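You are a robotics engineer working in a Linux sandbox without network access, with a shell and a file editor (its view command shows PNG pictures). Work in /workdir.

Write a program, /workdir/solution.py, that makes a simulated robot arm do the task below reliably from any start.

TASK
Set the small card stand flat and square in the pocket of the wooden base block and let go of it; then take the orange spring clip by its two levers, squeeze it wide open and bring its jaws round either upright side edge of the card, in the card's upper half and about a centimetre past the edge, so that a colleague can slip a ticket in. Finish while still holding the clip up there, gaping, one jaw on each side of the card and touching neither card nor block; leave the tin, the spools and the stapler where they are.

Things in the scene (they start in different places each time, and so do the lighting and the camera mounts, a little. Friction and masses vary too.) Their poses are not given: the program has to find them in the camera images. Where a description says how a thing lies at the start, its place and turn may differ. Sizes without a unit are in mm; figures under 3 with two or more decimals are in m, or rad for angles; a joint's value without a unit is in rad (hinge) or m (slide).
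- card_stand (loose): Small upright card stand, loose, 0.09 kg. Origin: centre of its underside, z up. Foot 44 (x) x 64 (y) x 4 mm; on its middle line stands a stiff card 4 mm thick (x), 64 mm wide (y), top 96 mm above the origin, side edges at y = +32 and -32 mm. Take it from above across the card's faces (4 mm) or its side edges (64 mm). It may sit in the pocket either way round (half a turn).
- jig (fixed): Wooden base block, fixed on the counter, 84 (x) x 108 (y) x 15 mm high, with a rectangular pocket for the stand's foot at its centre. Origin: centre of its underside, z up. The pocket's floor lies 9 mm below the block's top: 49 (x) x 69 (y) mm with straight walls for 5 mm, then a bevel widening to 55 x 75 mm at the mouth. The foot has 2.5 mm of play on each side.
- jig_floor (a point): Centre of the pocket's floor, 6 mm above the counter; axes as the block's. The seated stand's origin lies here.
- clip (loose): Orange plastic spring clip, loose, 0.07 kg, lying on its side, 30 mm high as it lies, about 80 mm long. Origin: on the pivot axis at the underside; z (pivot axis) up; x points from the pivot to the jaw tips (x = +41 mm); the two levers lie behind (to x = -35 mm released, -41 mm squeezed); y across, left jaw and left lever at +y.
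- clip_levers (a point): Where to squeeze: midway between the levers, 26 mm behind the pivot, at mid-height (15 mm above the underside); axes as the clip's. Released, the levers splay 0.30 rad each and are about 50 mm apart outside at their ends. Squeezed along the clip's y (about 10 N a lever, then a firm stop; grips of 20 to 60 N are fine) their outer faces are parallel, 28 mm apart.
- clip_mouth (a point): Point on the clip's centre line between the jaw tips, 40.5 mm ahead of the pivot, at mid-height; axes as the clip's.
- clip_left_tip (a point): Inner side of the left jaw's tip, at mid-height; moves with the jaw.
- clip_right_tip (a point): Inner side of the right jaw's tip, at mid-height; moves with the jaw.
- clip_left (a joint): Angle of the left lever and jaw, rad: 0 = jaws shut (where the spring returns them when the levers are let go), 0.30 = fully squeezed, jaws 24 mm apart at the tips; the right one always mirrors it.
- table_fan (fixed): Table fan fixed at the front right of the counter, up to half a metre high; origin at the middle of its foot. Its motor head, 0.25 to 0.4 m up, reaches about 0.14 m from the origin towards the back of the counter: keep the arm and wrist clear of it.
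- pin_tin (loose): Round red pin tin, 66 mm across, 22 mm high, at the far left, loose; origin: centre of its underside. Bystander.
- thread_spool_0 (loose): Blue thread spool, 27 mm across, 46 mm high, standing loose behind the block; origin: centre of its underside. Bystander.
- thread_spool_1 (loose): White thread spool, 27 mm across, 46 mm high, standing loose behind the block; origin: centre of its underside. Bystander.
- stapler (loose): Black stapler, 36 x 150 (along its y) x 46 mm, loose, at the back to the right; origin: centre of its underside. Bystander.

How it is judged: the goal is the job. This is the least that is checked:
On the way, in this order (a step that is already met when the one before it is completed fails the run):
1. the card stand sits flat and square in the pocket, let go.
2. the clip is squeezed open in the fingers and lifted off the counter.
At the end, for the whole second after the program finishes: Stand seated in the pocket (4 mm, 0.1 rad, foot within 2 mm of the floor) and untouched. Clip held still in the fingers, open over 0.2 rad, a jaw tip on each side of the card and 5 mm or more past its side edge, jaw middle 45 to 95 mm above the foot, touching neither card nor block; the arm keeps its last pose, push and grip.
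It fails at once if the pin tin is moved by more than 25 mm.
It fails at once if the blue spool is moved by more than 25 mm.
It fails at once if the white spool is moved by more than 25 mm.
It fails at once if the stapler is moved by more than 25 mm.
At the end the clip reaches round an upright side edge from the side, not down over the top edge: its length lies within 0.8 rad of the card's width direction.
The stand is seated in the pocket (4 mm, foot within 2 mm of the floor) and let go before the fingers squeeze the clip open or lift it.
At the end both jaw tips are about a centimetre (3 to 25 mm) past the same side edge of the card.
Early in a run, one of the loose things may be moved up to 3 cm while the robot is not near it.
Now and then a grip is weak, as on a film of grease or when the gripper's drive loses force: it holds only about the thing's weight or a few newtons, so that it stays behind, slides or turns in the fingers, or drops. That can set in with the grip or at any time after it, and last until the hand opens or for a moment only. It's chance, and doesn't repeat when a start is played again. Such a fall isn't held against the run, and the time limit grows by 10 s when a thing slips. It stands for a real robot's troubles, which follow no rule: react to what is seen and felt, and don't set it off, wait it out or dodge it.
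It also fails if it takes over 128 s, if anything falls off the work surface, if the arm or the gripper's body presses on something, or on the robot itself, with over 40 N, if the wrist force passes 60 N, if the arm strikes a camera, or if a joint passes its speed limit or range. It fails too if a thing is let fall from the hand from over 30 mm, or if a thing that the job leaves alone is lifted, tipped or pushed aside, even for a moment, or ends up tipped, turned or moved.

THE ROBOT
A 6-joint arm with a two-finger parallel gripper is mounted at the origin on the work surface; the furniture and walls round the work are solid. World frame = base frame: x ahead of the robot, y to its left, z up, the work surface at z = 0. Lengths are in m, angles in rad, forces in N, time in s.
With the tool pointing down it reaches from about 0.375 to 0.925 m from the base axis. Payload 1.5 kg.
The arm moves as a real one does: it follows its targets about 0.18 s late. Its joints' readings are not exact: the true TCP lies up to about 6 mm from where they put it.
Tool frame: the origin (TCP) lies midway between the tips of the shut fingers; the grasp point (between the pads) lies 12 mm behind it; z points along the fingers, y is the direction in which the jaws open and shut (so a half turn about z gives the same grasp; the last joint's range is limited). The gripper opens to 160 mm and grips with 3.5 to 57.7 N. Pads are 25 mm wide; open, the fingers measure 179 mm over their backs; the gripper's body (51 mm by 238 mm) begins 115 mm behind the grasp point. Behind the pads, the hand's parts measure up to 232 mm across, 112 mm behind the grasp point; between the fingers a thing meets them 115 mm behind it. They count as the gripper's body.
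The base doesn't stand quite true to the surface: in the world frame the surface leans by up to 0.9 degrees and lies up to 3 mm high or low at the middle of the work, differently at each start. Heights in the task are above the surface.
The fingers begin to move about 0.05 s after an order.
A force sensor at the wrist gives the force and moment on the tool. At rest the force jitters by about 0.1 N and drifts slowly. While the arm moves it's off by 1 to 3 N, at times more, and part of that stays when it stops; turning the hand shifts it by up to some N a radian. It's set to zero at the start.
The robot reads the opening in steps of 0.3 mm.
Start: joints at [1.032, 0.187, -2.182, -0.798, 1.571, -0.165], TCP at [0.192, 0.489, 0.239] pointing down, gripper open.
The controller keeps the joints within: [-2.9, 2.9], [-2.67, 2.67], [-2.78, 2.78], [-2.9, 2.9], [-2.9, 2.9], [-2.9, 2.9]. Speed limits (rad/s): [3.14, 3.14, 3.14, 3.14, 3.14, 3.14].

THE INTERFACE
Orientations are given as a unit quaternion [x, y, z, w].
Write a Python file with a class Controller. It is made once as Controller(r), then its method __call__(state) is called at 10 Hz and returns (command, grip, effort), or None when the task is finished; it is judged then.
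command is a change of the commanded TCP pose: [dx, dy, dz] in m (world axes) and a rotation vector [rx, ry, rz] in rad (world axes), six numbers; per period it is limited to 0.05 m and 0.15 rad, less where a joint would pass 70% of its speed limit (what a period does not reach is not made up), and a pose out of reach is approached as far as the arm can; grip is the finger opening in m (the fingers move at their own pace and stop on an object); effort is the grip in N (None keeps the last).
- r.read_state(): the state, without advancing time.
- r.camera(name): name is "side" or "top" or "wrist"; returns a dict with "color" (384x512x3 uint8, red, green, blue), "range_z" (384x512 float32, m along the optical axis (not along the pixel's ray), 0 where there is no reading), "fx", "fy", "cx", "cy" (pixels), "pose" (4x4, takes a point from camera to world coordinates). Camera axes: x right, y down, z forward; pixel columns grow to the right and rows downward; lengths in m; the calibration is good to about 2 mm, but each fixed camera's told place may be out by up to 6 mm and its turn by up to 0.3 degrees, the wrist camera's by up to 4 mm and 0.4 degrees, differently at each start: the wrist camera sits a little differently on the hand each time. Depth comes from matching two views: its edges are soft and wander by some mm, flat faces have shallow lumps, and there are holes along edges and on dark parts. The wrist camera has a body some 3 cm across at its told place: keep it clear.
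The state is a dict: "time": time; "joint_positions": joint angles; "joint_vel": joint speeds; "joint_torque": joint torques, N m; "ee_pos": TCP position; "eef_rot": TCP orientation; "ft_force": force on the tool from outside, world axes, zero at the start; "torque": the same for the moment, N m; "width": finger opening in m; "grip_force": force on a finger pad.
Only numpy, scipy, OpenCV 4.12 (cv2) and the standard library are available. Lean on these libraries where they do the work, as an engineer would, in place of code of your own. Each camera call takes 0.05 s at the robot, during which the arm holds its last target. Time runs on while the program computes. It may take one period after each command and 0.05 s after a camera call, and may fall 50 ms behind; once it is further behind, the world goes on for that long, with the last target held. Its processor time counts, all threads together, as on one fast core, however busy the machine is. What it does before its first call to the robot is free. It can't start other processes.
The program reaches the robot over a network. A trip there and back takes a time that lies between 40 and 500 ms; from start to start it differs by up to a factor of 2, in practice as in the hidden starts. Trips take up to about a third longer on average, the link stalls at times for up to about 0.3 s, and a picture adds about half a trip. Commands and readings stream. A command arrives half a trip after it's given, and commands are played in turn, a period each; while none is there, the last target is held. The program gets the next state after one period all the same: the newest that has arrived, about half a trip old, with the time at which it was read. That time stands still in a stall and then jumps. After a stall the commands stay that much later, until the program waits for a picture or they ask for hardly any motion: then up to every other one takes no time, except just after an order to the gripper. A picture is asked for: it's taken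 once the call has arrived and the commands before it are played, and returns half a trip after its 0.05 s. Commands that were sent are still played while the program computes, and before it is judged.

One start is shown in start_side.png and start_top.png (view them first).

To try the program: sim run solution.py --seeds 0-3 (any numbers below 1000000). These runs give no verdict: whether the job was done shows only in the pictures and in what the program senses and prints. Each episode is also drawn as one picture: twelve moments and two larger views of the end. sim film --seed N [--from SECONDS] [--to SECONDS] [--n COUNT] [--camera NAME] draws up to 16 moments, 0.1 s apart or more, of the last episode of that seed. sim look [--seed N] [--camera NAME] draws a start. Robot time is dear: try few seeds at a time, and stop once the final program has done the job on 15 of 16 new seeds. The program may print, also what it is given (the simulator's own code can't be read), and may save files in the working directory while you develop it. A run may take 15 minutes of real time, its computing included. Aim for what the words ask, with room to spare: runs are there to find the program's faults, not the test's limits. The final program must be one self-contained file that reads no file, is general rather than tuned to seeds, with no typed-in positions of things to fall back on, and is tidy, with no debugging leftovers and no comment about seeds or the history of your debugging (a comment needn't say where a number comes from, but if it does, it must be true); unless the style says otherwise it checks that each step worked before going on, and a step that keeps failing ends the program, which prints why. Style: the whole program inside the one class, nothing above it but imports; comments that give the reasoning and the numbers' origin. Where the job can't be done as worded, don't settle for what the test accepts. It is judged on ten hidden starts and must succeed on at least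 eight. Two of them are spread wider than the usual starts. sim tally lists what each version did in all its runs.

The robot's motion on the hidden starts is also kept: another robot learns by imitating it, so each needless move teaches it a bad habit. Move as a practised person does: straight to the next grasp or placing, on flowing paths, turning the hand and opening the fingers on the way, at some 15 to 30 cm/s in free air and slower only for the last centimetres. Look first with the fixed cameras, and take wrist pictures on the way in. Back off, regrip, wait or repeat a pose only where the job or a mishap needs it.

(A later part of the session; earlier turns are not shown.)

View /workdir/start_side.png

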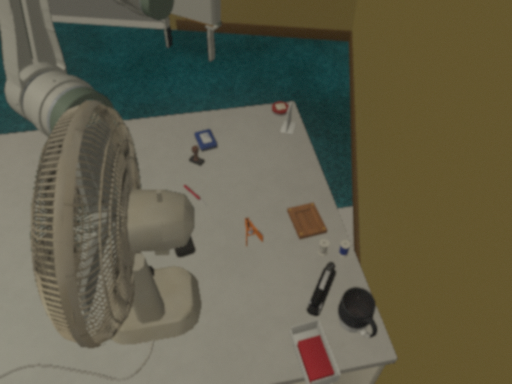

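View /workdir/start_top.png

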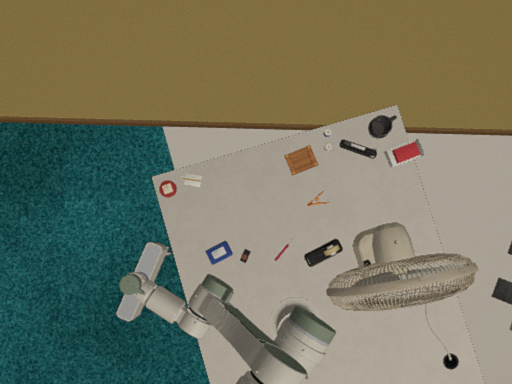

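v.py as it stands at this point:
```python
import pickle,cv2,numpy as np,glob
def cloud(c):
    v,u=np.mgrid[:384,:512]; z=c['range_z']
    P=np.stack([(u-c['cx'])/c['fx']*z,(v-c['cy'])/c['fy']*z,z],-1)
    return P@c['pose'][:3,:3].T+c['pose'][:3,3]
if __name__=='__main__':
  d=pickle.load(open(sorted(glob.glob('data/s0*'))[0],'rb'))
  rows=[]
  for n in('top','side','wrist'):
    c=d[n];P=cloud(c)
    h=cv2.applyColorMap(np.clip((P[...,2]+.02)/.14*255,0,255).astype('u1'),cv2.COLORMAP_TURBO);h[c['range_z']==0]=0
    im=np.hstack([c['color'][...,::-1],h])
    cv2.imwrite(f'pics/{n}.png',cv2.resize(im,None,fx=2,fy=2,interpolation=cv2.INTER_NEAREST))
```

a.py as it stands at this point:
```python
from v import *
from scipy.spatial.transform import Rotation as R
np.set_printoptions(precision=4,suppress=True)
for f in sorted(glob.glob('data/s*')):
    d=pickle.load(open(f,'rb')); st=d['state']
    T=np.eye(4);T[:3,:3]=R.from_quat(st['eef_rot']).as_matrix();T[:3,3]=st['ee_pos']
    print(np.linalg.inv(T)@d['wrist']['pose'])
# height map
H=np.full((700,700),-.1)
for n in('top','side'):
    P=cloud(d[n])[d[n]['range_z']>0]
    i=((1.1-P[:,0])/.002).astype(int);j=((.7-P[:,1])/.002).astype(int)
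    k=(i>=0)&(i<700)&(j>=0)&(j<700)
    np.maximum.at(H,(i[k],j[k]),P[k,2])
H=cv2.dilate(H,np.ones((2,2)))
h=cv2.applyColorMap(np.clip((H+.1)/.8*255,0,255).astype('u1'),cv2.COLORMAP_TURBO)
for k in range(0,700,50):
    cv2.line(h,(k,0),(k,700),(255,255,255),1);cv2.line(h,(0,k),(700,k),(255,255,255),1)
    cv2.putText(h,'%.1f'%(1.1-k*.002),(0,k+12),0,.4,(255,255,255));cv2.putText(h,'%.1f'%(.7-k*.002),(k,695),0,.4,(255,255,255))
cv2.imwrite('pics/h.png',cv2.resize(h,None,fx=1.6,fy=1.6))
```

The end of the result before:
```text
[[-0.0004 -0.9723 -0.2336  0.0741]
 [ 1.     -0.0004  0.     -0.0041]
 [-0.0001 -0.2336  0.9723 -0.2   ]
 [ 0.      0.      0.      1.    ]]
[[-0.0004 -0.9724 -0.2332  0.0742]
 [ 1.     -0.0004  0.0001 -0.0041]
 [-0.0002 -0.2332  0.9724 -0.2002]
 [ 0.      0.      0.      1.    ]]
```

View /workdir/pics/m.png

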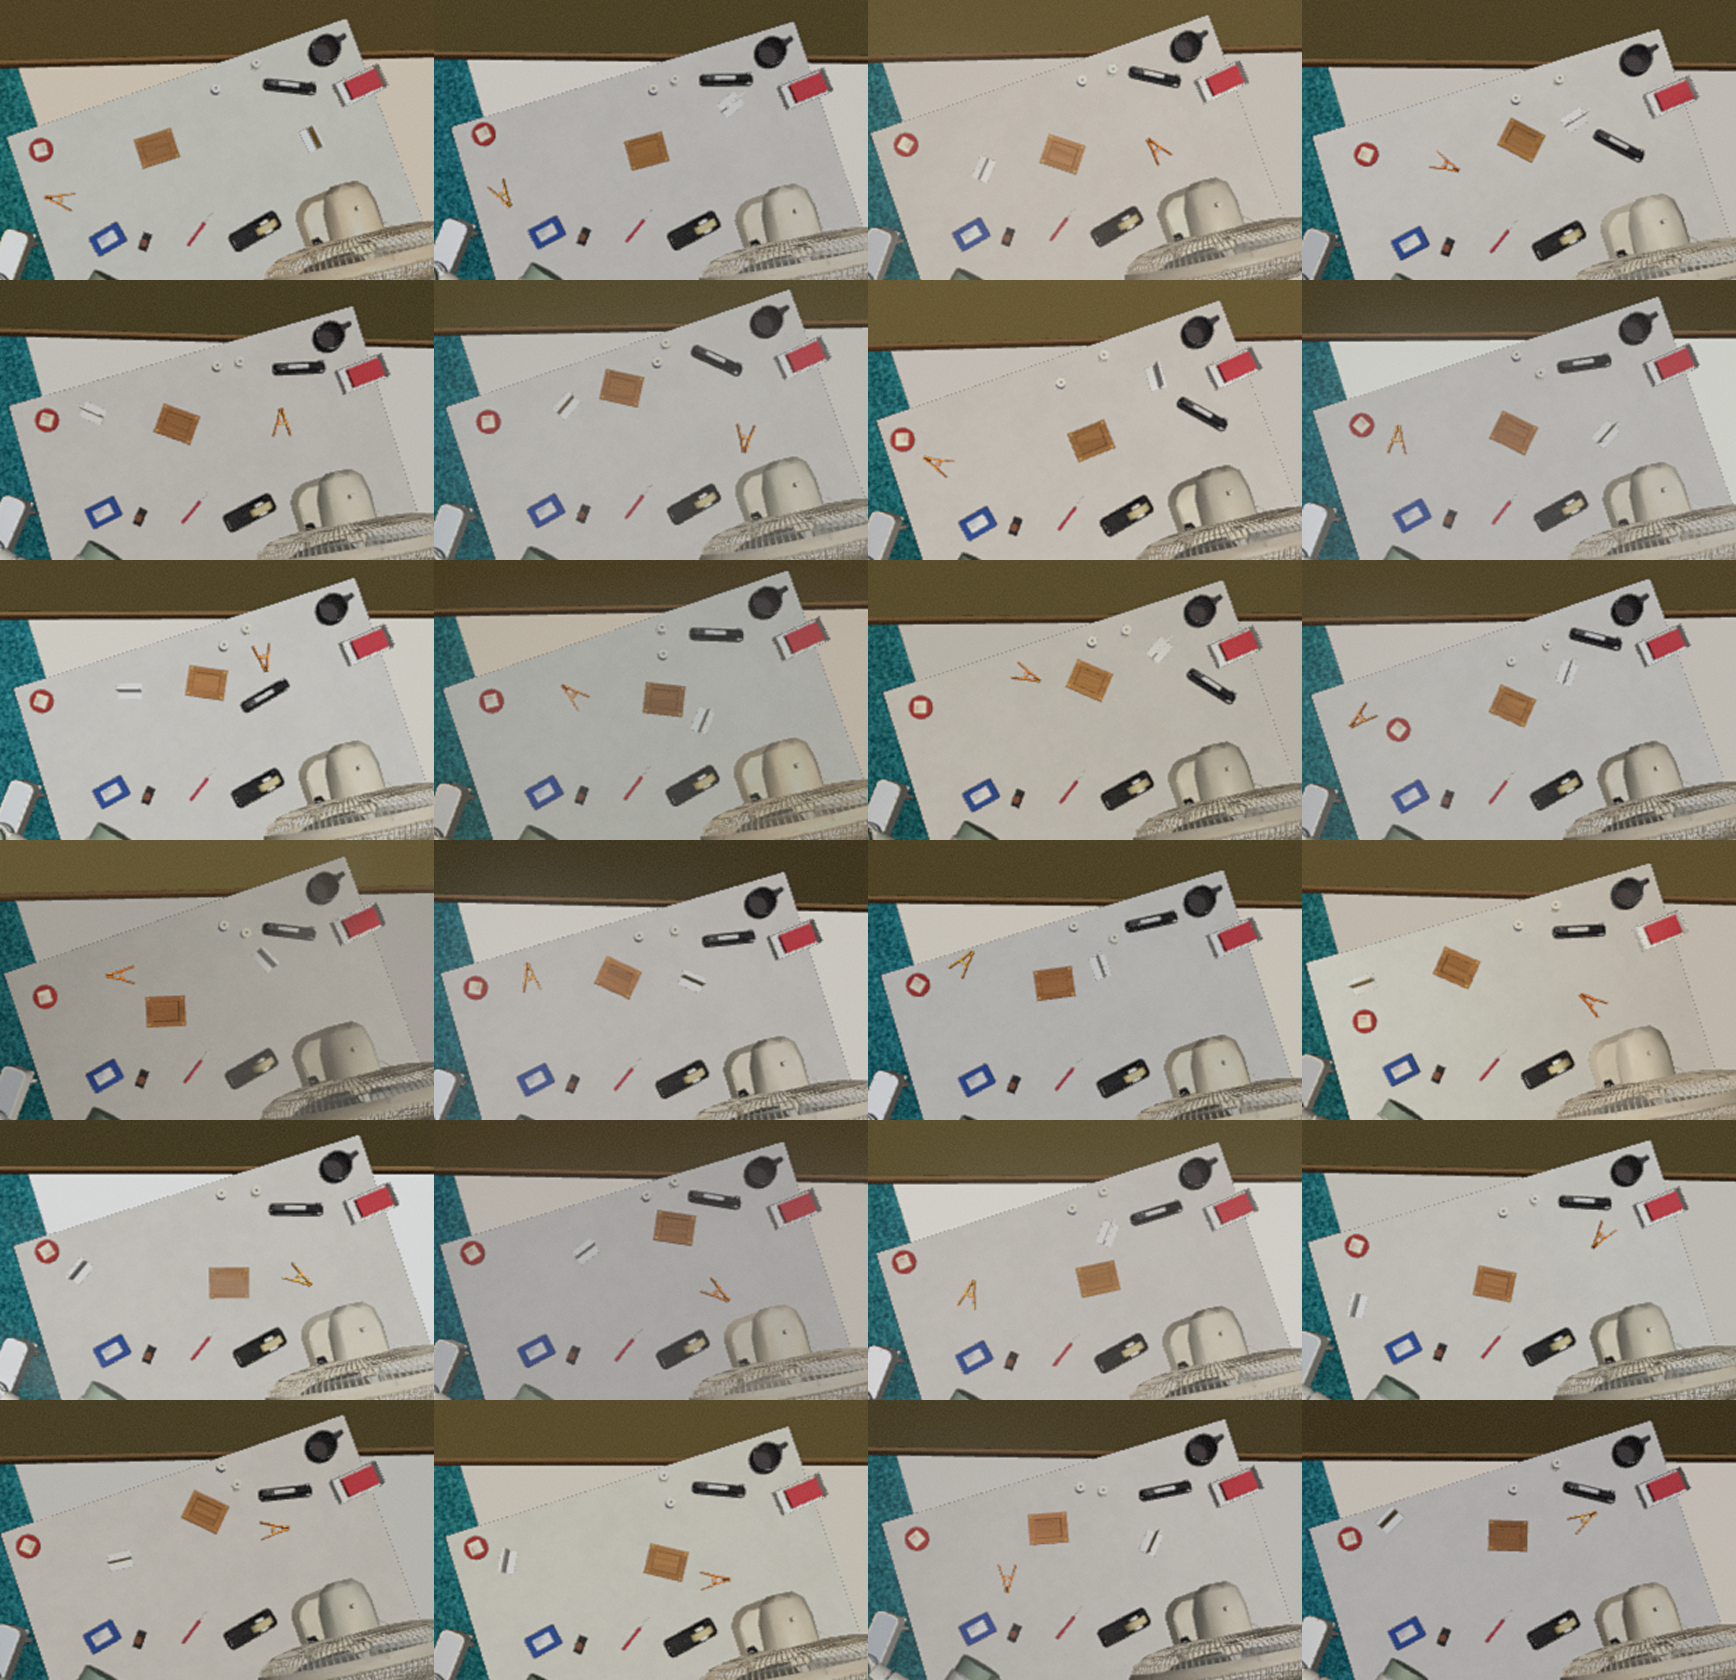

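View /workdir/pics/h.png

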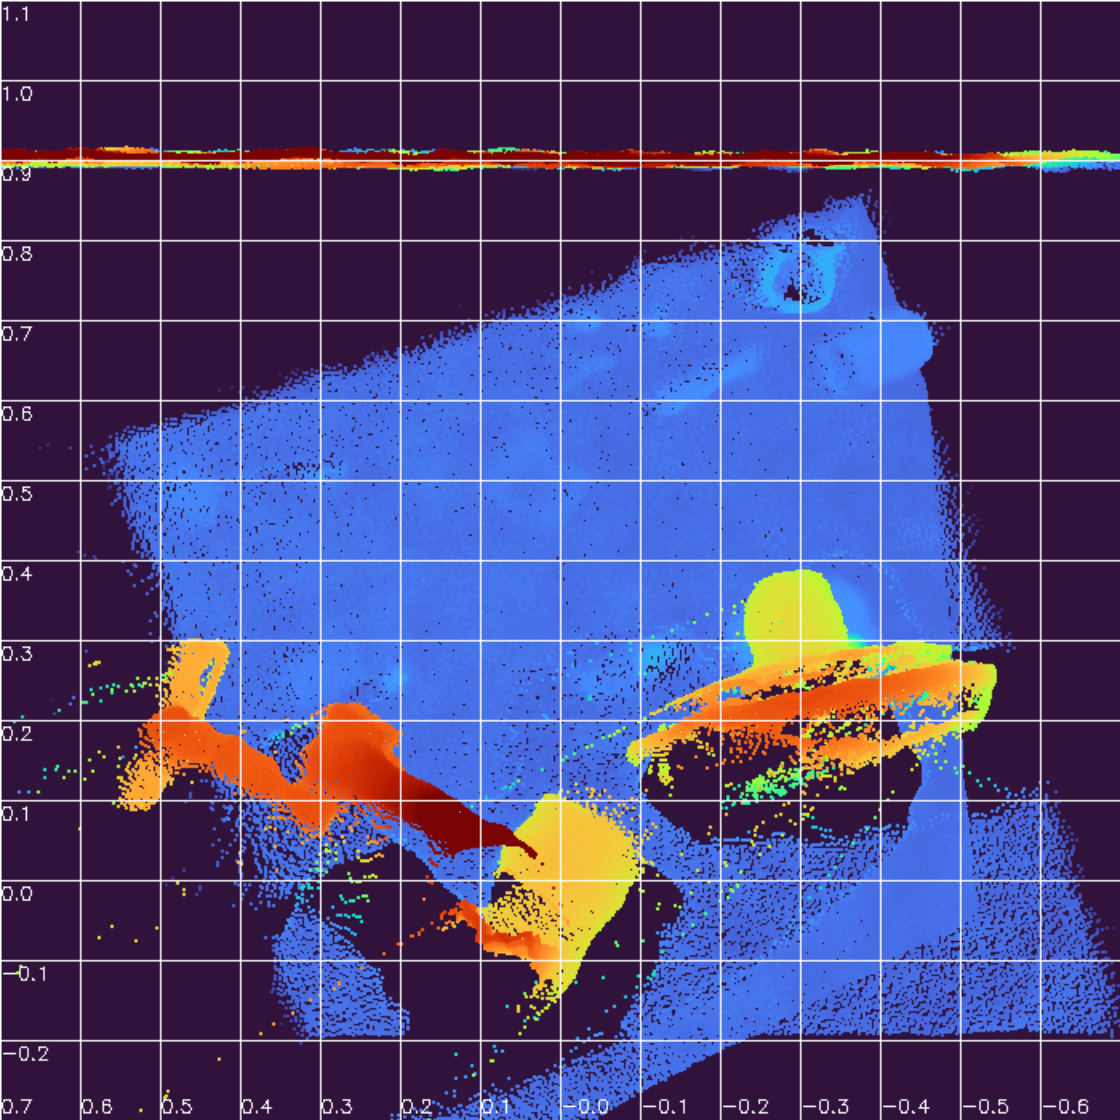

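```bash
cd /workdir; cat > a.py <<'E'
from v import *
d=pickle.load(open(sorted(glob.glob('data/s0*'))[0],'rb'))
c=d['top'];print(c['pose'])
def at(u,v,z):
    r=c['pose'][:3,:3]@[(u-c['cx'])/c['fx'],(v-c['cy'])/c['fy'],1];o=c['pose'][:3,3]
    return o+r*(z-o[2])/r[2]
print(at(214,172,.02),at(264,212,.015),at(353,178,.02))
E
python3 a.py
cat > tour.py <<'E'
import numpy as np, pickle
from scipy.spatial.transform import Rotation as R
class Controller:
    def __init__(s,r):
        s.r=r; st=r.read_state(); s.p=st['ee_pos'].copy(); s.yaw=1.197; s.g=.16; s.log=[]; s.pics=[]; s.st=st
        s.gen=s.run()
    def __call__(s,st):
        s.st=st; s.log.append((dict(st),s.p.copy(),s.yaw,s.g))
        c=next(s.gen,None)
        if c is None: pickle.dump((s.log,s.pics),open('/workdir/data/tour.pkl','wb'))
        return c
    def move(s,p,yaw,g=None,v=.25):
        if g is not None: s.g=g
        p0,y0=s.p.copy(),s.yaw; p=np.array(p)
        n=int(max(np.linalg.norm(p-p0)/v*15,abs(yaw-y0)/1.3*15,5))
        for i in range(1,n+1):
            t=i/n;t=t*t*(3-2*t); q=p0+(p-p0)*t;y=y0+(yaw-y0)*t
            c=np.r_[q-s.p,0,0,y-s.yaw]; s.p,s.yaw=q,y
            yield c,s.g,30
    def wait(s,n):
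        for i in range(n): yield np.zeros(6),s.g,30
    def pic(s,*ns):
        for n in ns: s.pics.append((n,s.r.camera(n),s.r.read_state(),s.p.copy()))
    def run(s):
        S=np.array([.56,.32,0]);B=np.array([.41,.12,0]);C=np.array([.54,-.21,0]);Z=np.array([0,0,1.])
        ys=1.571-.62
        yield from s.move(S+Z*.15+[-.03,.03,0],ys,.06); s.pic('wrist')
        yield from s.wait(5); s.pic('wrist')
        yield from s.move(S+Z*.13,ys); yield from s.wait(4); s.pic('wrist','top')
        yield from s.move(B+Z*.13,1.571+.4,.004);yield from s.wait(4); s.pic('wrist')
        yield from s.move([.55,-.05,.10],0.,.08);yield from s.wait(4); s.pic('wrist','top','side')
        yield from s.move([.57,-.19,.08],0.,.08);yield from s.wait(4); s.pic('wrist','top','side')
E
```

```text
[[-0.01925926 -0.99894724  0.0416353   0.3902698 ]
 [-0.99980819  0.01909417 -0.00435916  0.11031858]
 [ 0.00355957 -0.04171127 -0.99912337  1.91389676]
 [ 0.          0.          0.          1.        ]]
[0.56638961 0.30698128 0.02      ] [0.41185053 0.12108012 0.015     ] [ 0.53371577 -0.2175595   0.02      ]
```

```bash
cd /workdir; sed -i 's/yield from s.move(\[.57,-.19,.08\],0.,.08).*/yield from s.move([.60,-.10,.08],0.,.08);yield from s.wait(4); s.pic("wrist","top","side")/; s/\[.55,-.05,.10\]/[.55,.05,.10]/' tour.py; sim run tour.py --seeds 1
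```

```text
seed 1: ran (16.71 s)
  peaks (forces smoothed over 0.04 s; joint_speed as a share of its limit): {'wrist_N': 1.4, 'joint_speed': 0.4}
seed 1 drawn, picture: /workdir/pics/film_3_1.png
1 run
```

```bash
cd /workdir; cat > a.py <<'E'
from v import *
from scipy.spatial.transform import Rotation as R
np.set_printoptions(precision=4,suppress=True,linewidth=200)
log,pics=pickle.load(open('data/tour.pkl','rb'))
for st,p,y,g in log: print('%.2f'%st['time'],(st['ee_pos']-p)*1000, st['ft_force'].round(1),round(st['width'],4),R.from_quat(st['eef_rot']).as_matrix()[:2,2],st['joint_positions'])
rows=[];fx=[]
for n,c,st,p in pics:
    if n=='wrist':
        print(st['time'],p,st['ee_pos'],c['pose'][:3,3]-R.from_quat(st['eef_rot']).apply([.0741,-.0041,-.2]))
        P=cloud(c)
        h=cv2.applyColorMap(np.clip((P[...,2]+.02)/.16*255,0,255).astype('u1'),cv2.COLORMAP_TURBO);h[c['range_z']==0]=0
        rows.append(np.hstack([c['color'][...,::-1],h]))
    else: fx.append(c['color'][...,::-1])
cv2.imwrite('pics/m.png',np.vstack([np.hstack(rows[i:i+2]) for i in (0,2,4)]))
fx.append(fx[0]*0)
cv2.imwrite('pics/h.png',np.vstack([np.hstack(fx[i:i+3]) for i in (0,3)]))
E
python3 a.py
```

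View /workdir/pics/m.png

View /workdir/pics/h.png

View /workdir/pics/film_3_1.png

```text
0.00 [0. 0. 0.] [0. 0. 0.] 0.1599 [-0.01   -0.0164] [ 1.0319  0.1924 -2.1895 -0.7919  1.5709 -0.1652]
0.00 [-2.0533  0.8015  0.4873] [0. 0. 0.] 0.1599 [-0.01   -0.0164] [ 1.0319  0.1924 -2.1895 -0.7919  1.5709 -0.1652]
0.04 [-8.0093  3.0154  1.7936] [-0.3  0.  -0. ] 0.1599 [-0.0101 -0.0166] [ 1.0319  0.1924 -2.1896 -0.7918  1.5709 -0.1652]
0.13 [-17.3614   6.6563   4.0078] [-0.3  0.  -0.4] 0.1599 [-0.0101 -0.0167] [ 1.0319  0.1924 -2.1896 -0.7917  1.5709 -0.1652]
0.23 [-29.8874  11.4816   6.9085] [-0.1 -0.3 -0.5] 0.1596 [-0.0102 -0.0168] [ 1.032   0.1924 -2.1897 -0.7917  1.5709 -0.1652]
0.34 [-44.6224  17.4771  10.6862] [-0.6 -0.3 -0.1] 0.1428 [-0.0099 -0.0161] [ 1.0313  0.1924 -2.1897 -0.7923  1.5711 -0.1661]
0.43 [-58.8451  25.1401  16.3853] [-0.7  0.3 -0.3] 0.1247 [-0.0071 -0.011 ] [ 1.0267  0.1923 -2.1881 -0.7966  1.5712 -0.1696]
0.53 [-71.2837  32.47    22.7051] [-1.5  1.1  0.6] 0.1044 [-0.0032 -0.0045] [ 1.015   0.1926 -2.187  -0.8033  1.5711 -0.1771]
0.63 [-82.283   38.3187  27.2708] [-0.8  0.4 -0.9] 0.0841 [-0.0011 -0.0011] [ 0.9964  0.1965 -2.187  -0.8112  1.5711 -0.1888]
0.74 [-90.4447  42.4177  30.0695] [-0.6  0.9 -1. ] 0.0645 [0.0001 0.0005] [ 0.9693  0.2047 -2.1882 -0.8225  1.571  -0.2058]
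0.84 [-98.3319  45.2241  31.53  ] [-0.7  0.2  0.2] 0.0605 [-0.0004 -0.0004] [ 0.9391  0.2154 -2.1901 -0.8341  1.5709 -0.2248]
0.94 [-104.311    47.5557   32.8644] [-0.8  1.1 -0.2] 0.06 [-0.0005 -0.0005] [ 0.9049  0.2286 -2.19   -0.8471  1.5709 -0.2464]
1.03 [-110.6332   49.1279   33.4457] [-1.2 -0.7  0.8] 0.06 [-0.0018 -0.002 ] [ 0.8708  0.2432 -2.1893 -0.8591  1.5709 -0.2677]
1.14 [-111.1453   49.3549   33.4953] [-1.6  0.2 -1.4] 0.06 [-0.002 -0.002] [ 0.8281  0.2637 -2.1836 -0.8737  1.5709 -0.2942]
1.23 [-113.1674   50.2006   33.9714] [-0.7  0.6 -0.2] 0.06 [-0.002  -0.0021] [ 0.7908  0.2836 -2.1755 -0.8854  1.5707 -0.317 ]
1.33 [-111.5052   49.5408   33.4692] [0.7 0.1 0.5] 0.06 [-0.0022 -0.0022] [ 0.7497  0.3076 -2.1633 -0.897   1.5707 -0.3415]
1.44 [-105.9713   47.3547   32.0315] [ 1.9  0.8 -1.2] 0.06 [-0.0025 -0.0023] [ 0.7059  0.3358 -2.146  -0.9076  1.5707 -0.3672]
1.54 [-100.3916   45.0551   30.5497] [-0.1  0.4  0.1] 0.06 [-0.0028 -0.0024] [ 0.6668  0.3633 -2.1264 -0.9152  1.5706 -0.3895]
1.64 [-92.902   42.0521  28.5845] [-1.1  1.9 -0.9] 0.06 [-0.0031 -0.0025] [ 0.6299  0.3915 -2.1037 -0.9204  1.5706 -0.4101]
1.74 [-83.4103  38.2124  26.1467] [-1.1  0.3 -1.1] 0.06 [-0.0034 -0.0026] [ 0.5954  0.4197 -2.0787 -0.9234  1.5705 -0.4286]
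1.83 [-73.7208  34.2391  23.6216] [0.1 0.3 1.4] 0.06 [-0.0036 -0.0027] [ 0.5665  0.445  -2.0546 -0.9243  1.5704 -0.4436]
1.94 [-58.4403  28.4918  20.2229] [ 1.7  1.1 -1. ] 0.06 [-0.0028 -0.0021] [ 0.5362  0.4732 -2.0253 -0.9242  1.5704 -0.4589]
2.03 [-43.9555  23.6139  17.8748] [ 0.3  0.5 -0.2] 0.06 [-0.0005 -0.0008] [ 0.5143  0.4943 -2.0005 -0.9232  1.5704 -0.4698]
2.68 [2.6366 5.8313 7.6424] [-0.1  0.  -0.2] 0.06 [0.0001 0.0001] [ 0.4538  0.5586 -1.9206 -0.9085  1.5709 -0.4982]
2.78 [2.8584 5.8188 7.7004] [-0.3  0.3 -0.1] 0.06 [0.0002 0.0002] [ 0.4536  0.5588 -1.9202 -0.9084  1.5709 -0.4983]
2.89 [3.0523 5.6724 7.6187] [-0.4  0.1 -0.3] 0.06 [0.0001 0.0002] [ 0.4532  0.5591 -1.9199 -0.9084  1.5709 -0.4983]
2.98 [3.1012 5.582  7.518 ] [-0.7  0.2 -0.6] 0.06 [-0.      0.0001] [ 0.4531  0.5592 -1.9198 -0.9083  1.5709 -0.4984]
3.09 [3.2149 5.4862 7.4852] [-0.4  0.4 -0.4] 0.06 [0.     0.0001] [ 0.4529  0.5594 -1.9197 -0.9083  1.5708 -0.4984]
3.73 [0.1977 8.5205 9.5298] [-0.6  0.1 -0.3] 0.06 [-0.  0.] [ 0.4527  0.5595 -1.9196 -0.9083  1.5709 -0.4983]
3.83 [-7.2021 15.9655 14.5136] [-0.4  0.2 -0.4] 0.06 [0.     0.0001] [ 0.4526  0.5595 -1.9196 -0.9084  1.5709 -0.4984]
3.93 [-16.1072  24.8391  20.4022] [-0.6  0.3 -0.2] 0.06 [-0.      0.0001] [ 0.4526  0.5595 -1.9196 -0.9083  1.5709 -0.4983]
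4.03 [-23.5556  32.2819  25.3425] [-0.8 -0.  -0.3] 0.06 [-0.0001  0.0001] [ 0.4526  0.5596 -1.9196 -0.9084  1.5709 -0.4983]
4.12 [-26.0227  34.7551  26.9485] [-0.8  0.4 -0.2] 0.06 [-0.0005  0.0001] [ 0.4512  0.5608 -1.9189 -0.9085  1.5711 -0.5009]
4.22 [-22.841   31.74    24.8854] [-0.7  0.2  0.1] 0.06 [-0.0004  0.0004] [ 0.4447  0.5665 -1.9174 -0.9128  1.5713 -0.5081]
4.33 [-14.708   23.6178  19.4989] [-0.6 -0.1  0.7] 0.06 [-0.0003  0.0001] [ 0.4279  0.5811 -1.9128 -0.9229  1.571  -0.5238]
4.43 [-6.9065 15.1205 13.5575] [ 0.1 -0.6  0. ] 0.06 [-0.0015 -0.0007] [ 0.4109  0.5964 -1.9078 -0.9317  1.5708 -0.5391]
4.53 [-0.8401  8.367   8.9635] [ 0.7 -0.4 -0.6] 0.06 [-0.0024 -0.0014] [ 0.3976  0.6084 -1.9035 -0.9383  1.5704 -0.5509]
5.71 [5.2687 7.9344 7.4614] [-0.1  0.2  0. ] 0.06 [ 0.0001 -0.    ] [ 0.3907  0.6146 -1.9002 -0.9442  1.5708 -0.5603]
5.82 [10.5905 15.1138  7.4095] [-0.1  0.2 -0. ] 0.06 [-0. -0.] [ 0.3907  0.6147 -1.9003 -0.9441  1.5708 -0.5603]
5.91 [18.9215 26.1653  7.4042] [-0.2  0.2 -0.1] 0.06 [-0. -0.] [ 0.3907  0.6147 -1.9003 -0.9442  1.5708 -0.5603]
6.01 [29.6237 40.4731  7.4413] [-0.2  0.2 -0. ] 0.0592 [0.     0.0001] [ 0.3907  0.6146 -1.9003 -0.9441  1.5709 -0.5604]
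6.11 [42.4899 56.9259  7.6428] [0.2 1.1 0.2] 0.0444 [0.0013 0.0006] [ 0.3901  0.6143 -1.9013 -0.9463  1.5709 -0.5662]
6.21 [53.7059 72.0662  7.2066] [-0.   1.   0.2] 0.0248 [0.0007 0.0004] [ 0.3867  0.6092 -1.9143 -0.9535  1.5709 -0.588 ]
6.31 [62.8925 84.4923  7.1653] [ 0.4  0.4 -0.8] 0.0078 [0.0004 0.0003] [ 0.3795  0.597  -1.9415 -0.9682  1.5709 -0.6318]
6.42 [69.3256 92.6649  7.4638] [0.5 1.1 0.4] 0.0043 [0.0009 0.0005] [ 0.3669  0.5773 -1.985  -0.9925  1.5709 -0.7041]
6.52 [73.6551 98.1513  7.7123] [ 0.  -0.2 -0.2] 0.004 [0.0012 0.0006] [ 0.3512  0.5542 -2.0363 -1.021   1.5709 -0.7913]
6.62 [ 75.4224 100.0343   7.9805] [-0.1  1.  -1.2] 0.004 [0.0017 0.0006] [ 0.3317  0.5278 -2.0951 -1.0539  1.5708 -0.8947]
6.72 [74.5044 98.4995  8.2583] [-1.2 -2.   0.6] 0.004 [0.0021 0.0007] [ 0.3088  0.4996 -2.1586 -1.0897  1.5708 -1.0103]
6.82 [70.9758 93.3389  8.4905] [-0.2  0.3 -2.6] 0.004 [0.0026 0.0006] [ 0.2828  0.4708 -2.224  -1.1267  1.5706 -1.133 ]
6.91 [66.5222 87.3388  8.7114] [-1.   0.4 -1.2] 0.004 [0.003  0.0008] [ 0.2582  0.446  -2.281  -1.1593  1.5708 -1.2454]
7.01 [58.1389 75.5748  9.0183] [-0.9  0.1 -0.8] 0.004 [0.0039 0.0009] [ 0.2289  0.4199 -2.342  -1.1951  1.5707 -1.3706]
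7.12 [45.2873 58.3377  9.0902] [-1.1  2.3  0.7] 0.004 [0.0041 0.0007] [ 0.1959  0.3937 -2.4046 -1.2317  1.5707 -1.5031]
7.22 [33.0272 41.8442  9.2621] [ 0.2  0.6 -1.2] 0.004 [0.0046 0.0006] [ 0.1663  0.3727 -2.4558 -1.2623  1.5706 -1.6159]
7.31 [23.2574 28.8342  9.3119] [-0.8 -0.7  0. ] 0.004 [0.0048 0.0005] [ 0.1414  0.3568 -2.4955 -1.2862  1.5706 -1.7063]
7.41 [14.8499 17.675   9.4051] [-0.6 -0.8  0.1] 0.004 [0.005  0.0003] [ 0.119   0.3435 -2.5291 -1.3068  1.5705 -1.7849]
7.52 [8.9237 9.9071 9.4193] [-0.5 -0.   0.2] 0.004 [0.005  0.0003] [ 0.1027  0.3345 -2.5524 -1.3211  1.5706 -1.84  ]
8.17 [2.713  5.8807 7.7897] [ 0.6  0.5 -0.1] 0.004 [ 0.0005 -0.0001] [ 0.0935  0.3326 -2.5684 -1.3307  1.5707 -1.8777]
8.27 [0.2199 7.0636 8.2574] [ 0.4  0.4 -0.3] 0.004 [ 0.0004 -0.    ] [ 0.0934  0.3326 -2.5686 -1.3307  1.5707 -1.8777]
8.36 [-3.6947  8.9699  9.0352] [ 0.7  0.2 -0.1] 0.004 [0.0002 0.    ] [ 0.0934  0.3326 -2.5687 -1.3307  1.5708 -1.8777]
8.46 [-8.8235 11.4978 10.0954] [0.4 0.4 0.1] 0.0048 [ 0.0001 -0.    ] [ 0.0933  0.3327 -2.5687 -1.3307  1.5708 -1.8777]
8.57 [-15.0746  14.4093  11.2257] [ 0.3  0.5 -0.2] 0.0211 [-0.0004 -0.0001] [ 0.0929  0.3331 -2.5687 -1.3307  1.5708 -1.8734]
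8.67 [-21.6201  17.3437  12.2391] [-0.5  0.8 -0.6] 0.0409 [-0.0011 -0.0002] [ 0.0913  0.3353 -2.5673 -1.3306  1.5707 -1.8572]
8.76 [-26.7684  20.341   13.8632] [ 0.7  0.6 -0.3] 0.0595 [0.0005 0.    ] [ 0.0884  0.3391 -2.5619 -1.3307  1.5708 -1.83  ]
8.87 [-31.19    22.6783  14.9463] [-0.6  0.  -0.1] 0.0771 [0.0009 0.0001] [ 0.083   0.3461 -2.553  -1.3292  1.5708 -1.7796]
8.96 [-35.7897  24.923   15.8335] [-0.6  0.6 -0.5] 0.0796 [ 0.0006 -0.    ] [ 0.0769  0.3541 -2.5431 -1.327   1.5707 -1.7222]
9.06 [-39.2073  26.6259  16.4925] [ 1.1 -0.1 -0.8] 0.0801 [ 0.0004 -0.    ] [ 0.0691  0.3646 -2.5296 -1.3239  1.5708 -1.6457]
9.16 [-41.7481  27.8869  16.9742] [-0.1  0.5  0.4] 0.0801 [ 0.0003 -0.    ] [ 0.0602  0.3768 -2.5137 -1.32    1.5708 -1.5567]
9.26 [-43.5457  28.7713  17.2546] [0.4 0.7 0.2] 0.0801 [0.0001 0.    ] [ 0.0506  0.3901 -2.4956 -1.3151  1.5708 -1.4571]
9.37 [-43.7926  28.9054  17.2345] [-0.1 -0.8 -0.1] 0.0801 [-0.  0.] [ 0.0397  0.4056 -2.474  -1.3088  1.5708 -1.3394]
9.47 [-43.9613  28.9086  17.1137] [-0.6  0.9 -0.6] 0.0801 [-0.0004 -0.    ] [ 0.0293  0.4208 -2.4524 -1.302   1.5708 -1.2239]
9.57 [-43.3121  28.569   16.8243] [0.1 0.7 0.6] 0.0801 [-0.0006 -0.    ] [ 0.019   0.4364 -2.4295 -1.2945  1.5708 -1.1038]
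9.67 [-41.847   27.7663  16.4197] [ 0.5 -0.5 -0.4] 0.0801 [-0.0007 -0.0001] [ 0.0088  0.452  -2.4059 -1.2864  1.5707 -0.9813]
9.76 [-40.4066  27.0239  15.985 ] [ 0.1 -0.3  0.5] 0.0801 [-0.001 -0.   ] [-0.0002  0.4662 -2.3839 -1.2783  1.5708 -0.8686]
9.86 [-37.356   25.4397  15.1926] [ 0.2 -0.5  0.2] 0.0801 [-0.0012 -0.0001] [-0.0095  0.4815 -2.3598 -1.2693  1.5707 -0.7469]
9.97 [-32.7887  23.1215  14.0426] [-1.  -0.  -1.4] 0.0801 [-0.0015 -0.    ] [-0.0189  0.4975 -2.3342 -1.2594  1.5708 -0.6194]
10.07 [-28.1625  20.7223  12.9316] [ 0.6  0.  -0.4] 0.0801 [-0.0016 -0.    ] [-0.027   0.5113 -2.3115 -1.2504  1.5708 -0.5076]
10.16 [-23.399   18.2574  11.757 ] [-0.9 -0.4  0.6] 0.0801 [-0.0018 -0.    ] [-0.0336  0.5232 -2.2919 -1.2424  1.5707 -0.4121]
10.26 [-17.1083  15.1028  10.2848] [ 0.3 -0.5  1. ] 0.0801 [-0.002  0.   ] [-0.0399  0.5349 -2.2722 -1.2343  1.5707 -0.3176]
10.37 [-10.4184  11.6678   8.757 ] [-0.2 -0.5  0.2] 0.0801 [-0.0021 -0.0001] [-0.0458  0.5458 -2.2536 -1.2265  1.5706 -0.2288]
10.47 [-5.4073  9.1188  7.5742] [-0.3 -0.3 -0.2] 0.0801 [-0.0023 -0.    ] [-0.0501  0.554  -2.2395 -1.2204  1.5707 -0.1619]
10.56 [-1.8624  7.3135  6.7372] [-0.7 -0.7 -1.2] 0.0801 [-0.0024  0.    ] [-0.0531  0.5599 -2.2295 -1.2162  1.5707 -0.1151]
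10.66 [0.6213 6.0613 6.1308] [-0.8 -0.2 -0.1] 0.0801 [-0.0025  0.0001] [-0.0551  0.564  -2.2224 -1.2131  1.5707 -0.0819]
12.40 [ 1.6321 10.447   8.0984] [-0.5 -0.3 -0.3] 0.0801 [-0.  0.] [-0.0563  0.5639 -2.216  -1.2091  1.5708 -0.0561]
12.50 [-2.9631 24.2557  9.9694] [-0.4  0.  -0.5] 0.0801 [0.0001 0.    ] [-0.0562  0.5639 -2.2161 -1.2092  1.5708 -0.0561]
12.60 [-9.6281 44.2011 12.5991] [-0.5 -0.3 -0.2] 0.0801 [-0.  0.] [-0.0563  0.5639 -2.216  -1.2091  1.5708 -0.0561]
12.70 [-17.5576  67.8851  15.7528] [-0.5 -0.1 -0.1] 0.0801 [-0.0001  0.    ] [-0.0562  0.5638 -2.2161 -1.2091  1.5708 -0.0561]
12.79 [-25.3672  91.8185  19.2476] [-1.2  0.4 -0.2] 0.0801 [0.0004 0.0003] [-0.0581  0.5639 -2.2153 -1.2089  1.5711 -0.0586]
12.89 [-30.8259 109.8029  22.2942] [-0.3  1.2  0.1] 0.0801 [0.002  0.0004] [-0.0682  0.5667 -2.2109 -1.2087  1.5713 -0.0701]
12.99 [-33.2542 116.9067  22.8842] [-0.2  0.   0.3] 0.0801 [0.0011 0.0003] [-0.0907  0.5756 -2.2008 -1.2067  1.5712 -0.0926]
13.09 [-31.5947 111.6694  21.8147] [-0.9  2.5 -0.4] 0.0801 [0.0003 0.0002] [-0.1233  0.589  -2.1844 -1.203   1.571  -0.1239]
13.20 [-25.2315  92.2469  19.0093] [-0.9  0.5  0.9] 0.0801 [-0.0002  0.0002] [-0.1643  0.6066 -2.1604 -1.196   1.571  -0.1636]
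13.30 [-17.3159  68.1112  15.6779] [0.1 1.2 0.1] 0.0801 [-0.0004  0.    ] [-0.2031  0.6246 -2.1337 -1.1872  1.5708 -0.2013]
13.39 [-10.5378  46.8379  12.701 ] [-1.1  0.6 -1.1] 0.0801 [-0.0006 -0.    ] [-0.2362  0.6411 -2.1079 -1.1777  1.5706 -0.2333]
13.50 [-3.8524 25.5223  9.7431] [-1.2 -0.8 -0.3] 0.0801 [-0.0008 -0.0003] [-0.2683  0.6582 -2.08   -1.1667  1.5703 -0.2644]
13.59 [-0.0241 13.453   8.1232] [-0.8 -2.  -0.8] 0.0801 [-0.0008 -0.0004] [-0.2859  0.6681 -2.063  -1.1597  1.5702 -0.2819]
2.5917 [0.53 0.35 0.15] [0.5323 0.3558 0.1576] [0.5258 0.3584 0.159 ]
3.625 [0.53 0.35 0.15] [0.5333 0.3554 0.1574] [0.5334 0.3554 0.1576]
5.0667 [0.56 0.32 0.13] [0.5632 0.3257 0.1377] [0.5633 0.3257 0.138 ]
8.0583 [0.41 0.12 0.13] [0.4137 0.1256 0.1378] [0.4142 0.1258 0.1387]
11.2083 [0.55 0.05 0.1 ] [0.5532 0.0554 0.1071] [0.553  0.0555 0.1067]
14.15 [ 0.6  -0.1   0.08] [ 0.6033 -0.0941  0.0875] [ 0.6032 -0.0935  0.0878]
```

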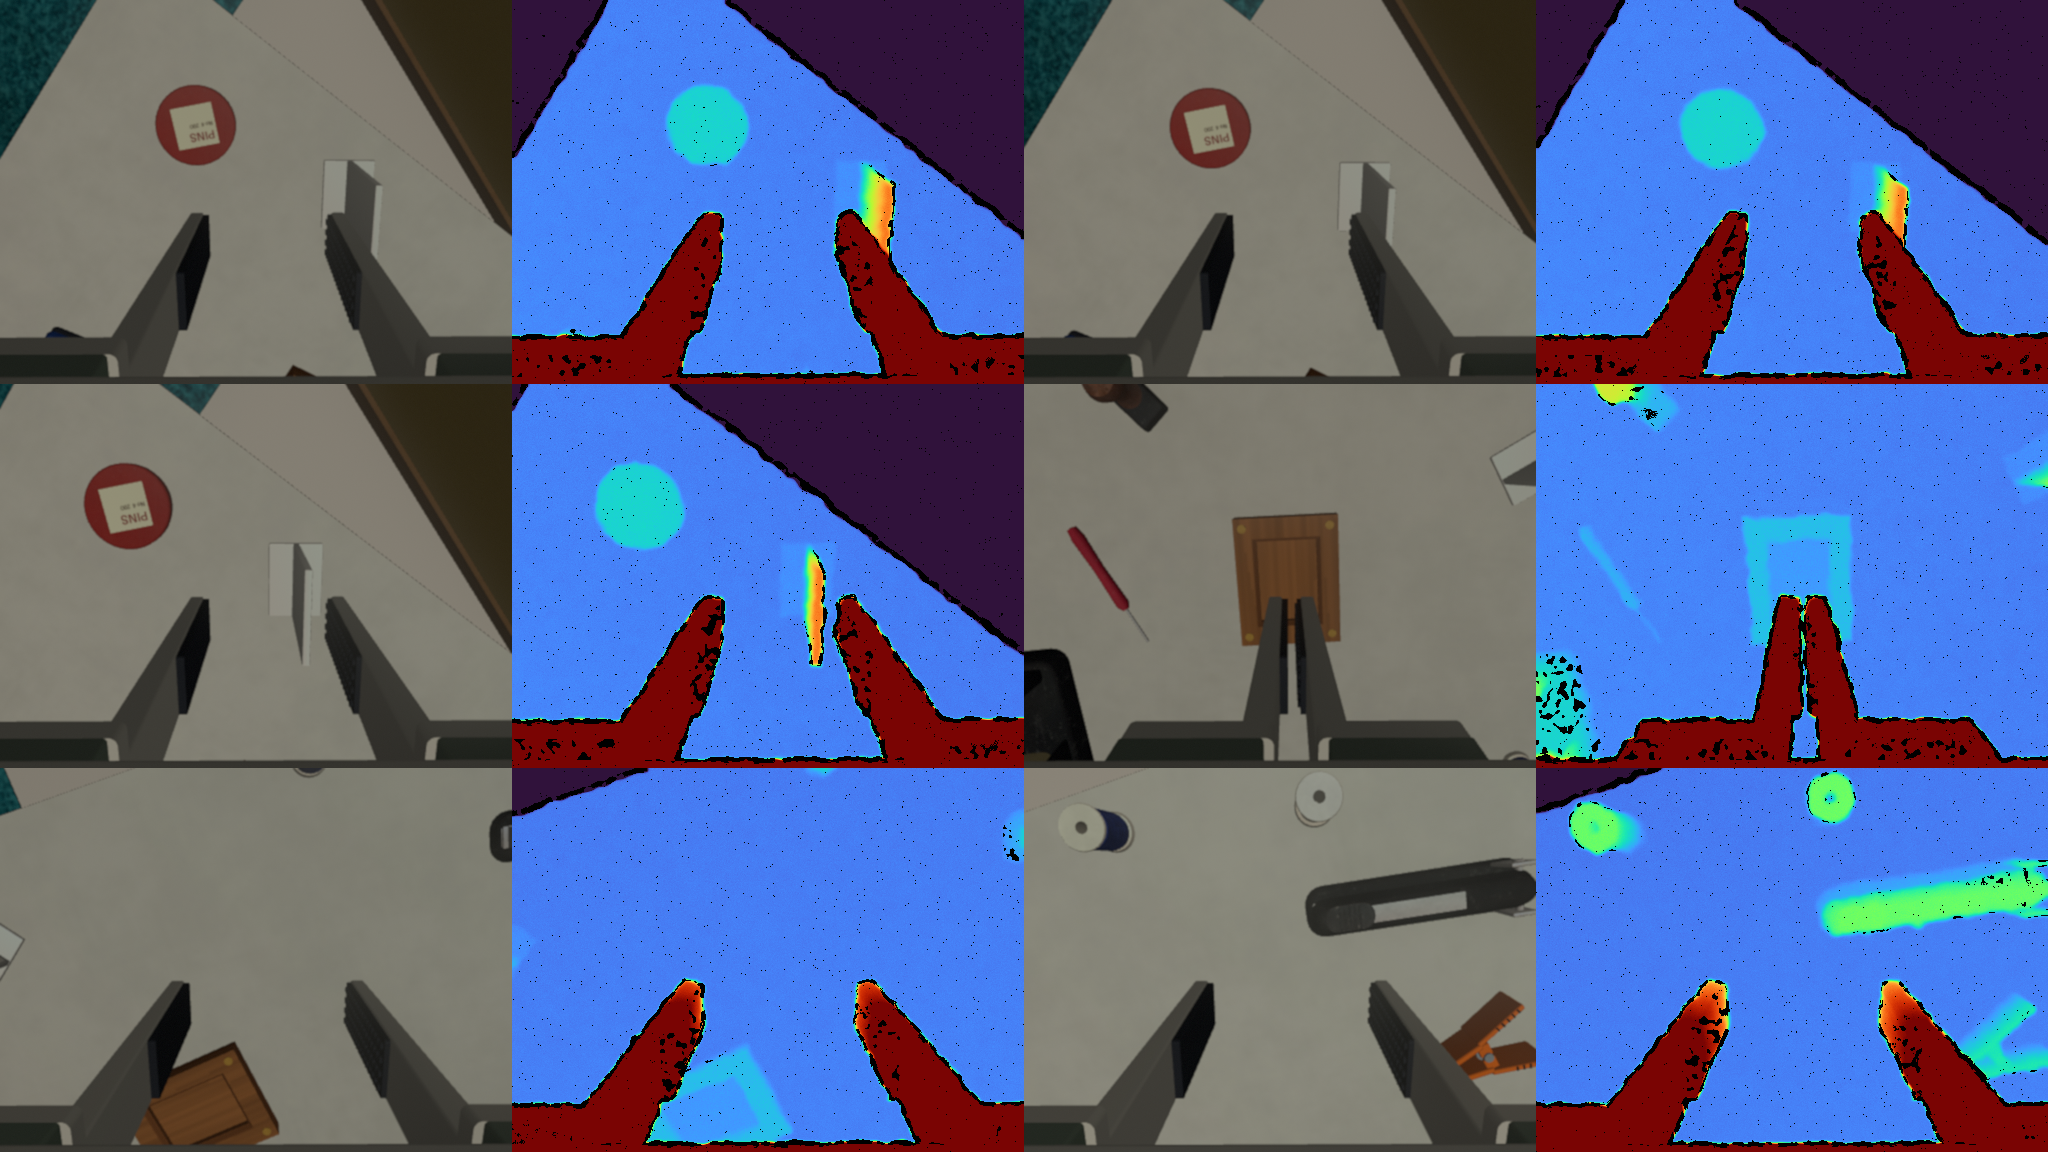

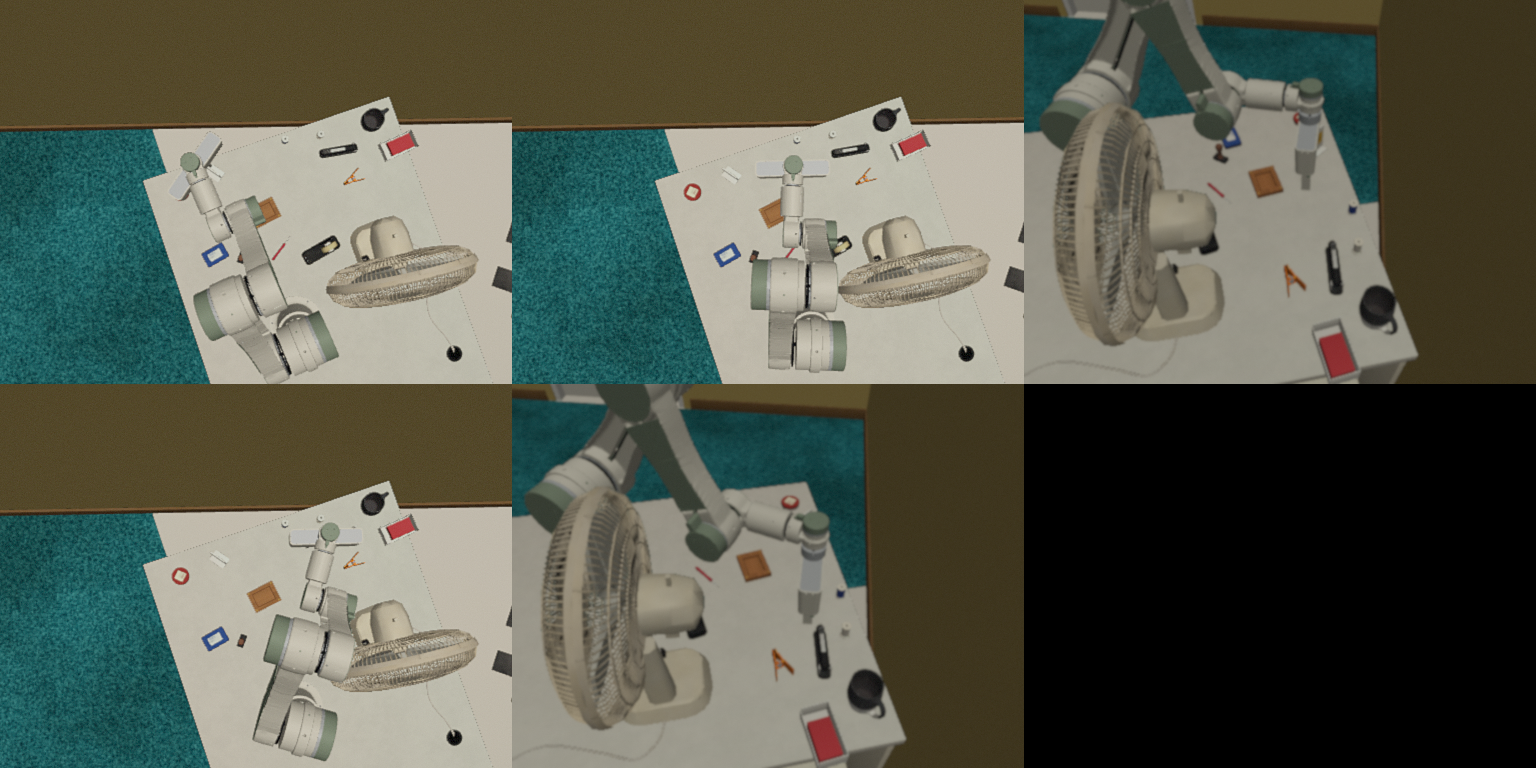

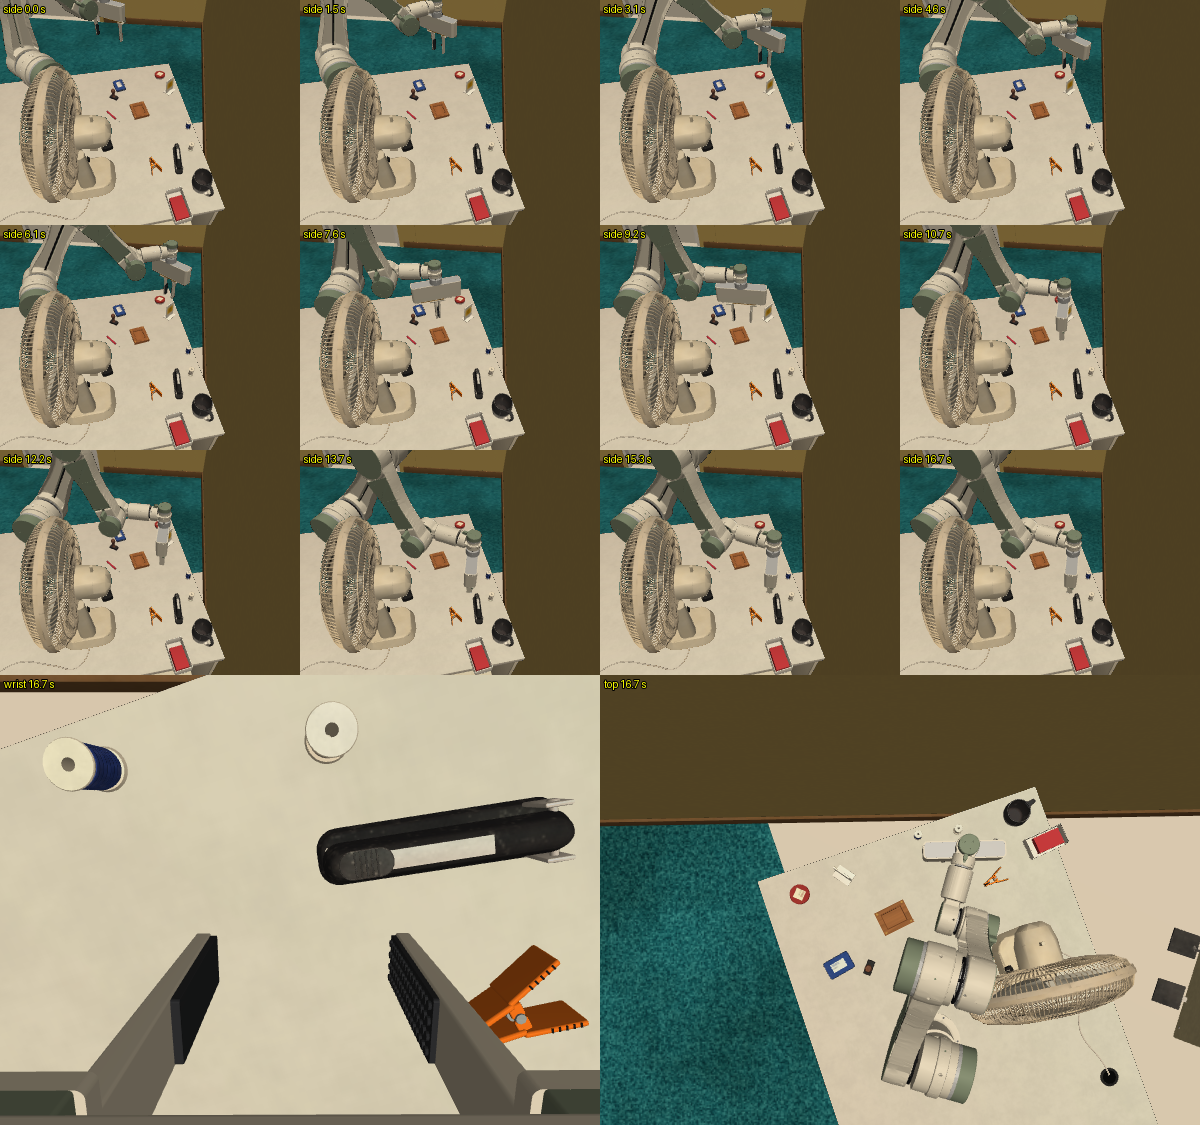

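```bash
cd /workdir; cat > kin.py <<'E'
from v import *
from scipy.spatial.transform import Rotation as R
from scipy.optimize import least_squares
np.set_printoptions(precision=5,suppress=True,linewidth=200)
log,pics=pickle.load(open('data/tour.pkl','rb'))
Q=np.array([l[0]['joint_positions'] for l in log]);P=np.array([l[0]['ee_pos'] for l in log]);RR=R.from_quat([l[0]['eef_rot'] for l in log]).as_matrix()
def fk(q,a):
    h,l1,l2,off,d5,d6,r0=a
    t1=q[1];t2=q[1]-q[2];t3=t2+q[3]
    u=lambda t:np.array([np.sin(t),0,np.cos(t)])
    w=np.array([r0,off,h])+l1*u(t1)+l2*u(t2)+d5*u(t3)
    z=np.sin(q[4])*u(t3+np.pi/2)+np.cos(q[4])*np.array([0,1,0])*SG
    M=R.from_rotvec([0,0,q[0]]).as_matrix()
    return M@(w+d6*z),M@z
for SG in(1,-1):
  s=least_squares(lambda a:np.concatenate([fk(q,a)[0]-p for q,p in zip(Q,P)]),[.2,.5,.5,.08,.2,.3,0])
  print(SG,s.x,np.abs(s.fun).max(),max(np.abs(fk(q,s.x)[1]-r[:,2]).max() for q,r in zip(Q,RR)))
E
python3 kin.py
```

```text
1 [0.33835 0.42049 0.33393 0.08633 0.20644 0.27399 0.00003] 0.0003317803888025078 0.0012041242815705809
-1 [0.33956 0.42047 0.33394 0.08633 0.20647 0.27517 0.     ] 2.8211205593819955e-10 4.926885722317254e-16
```

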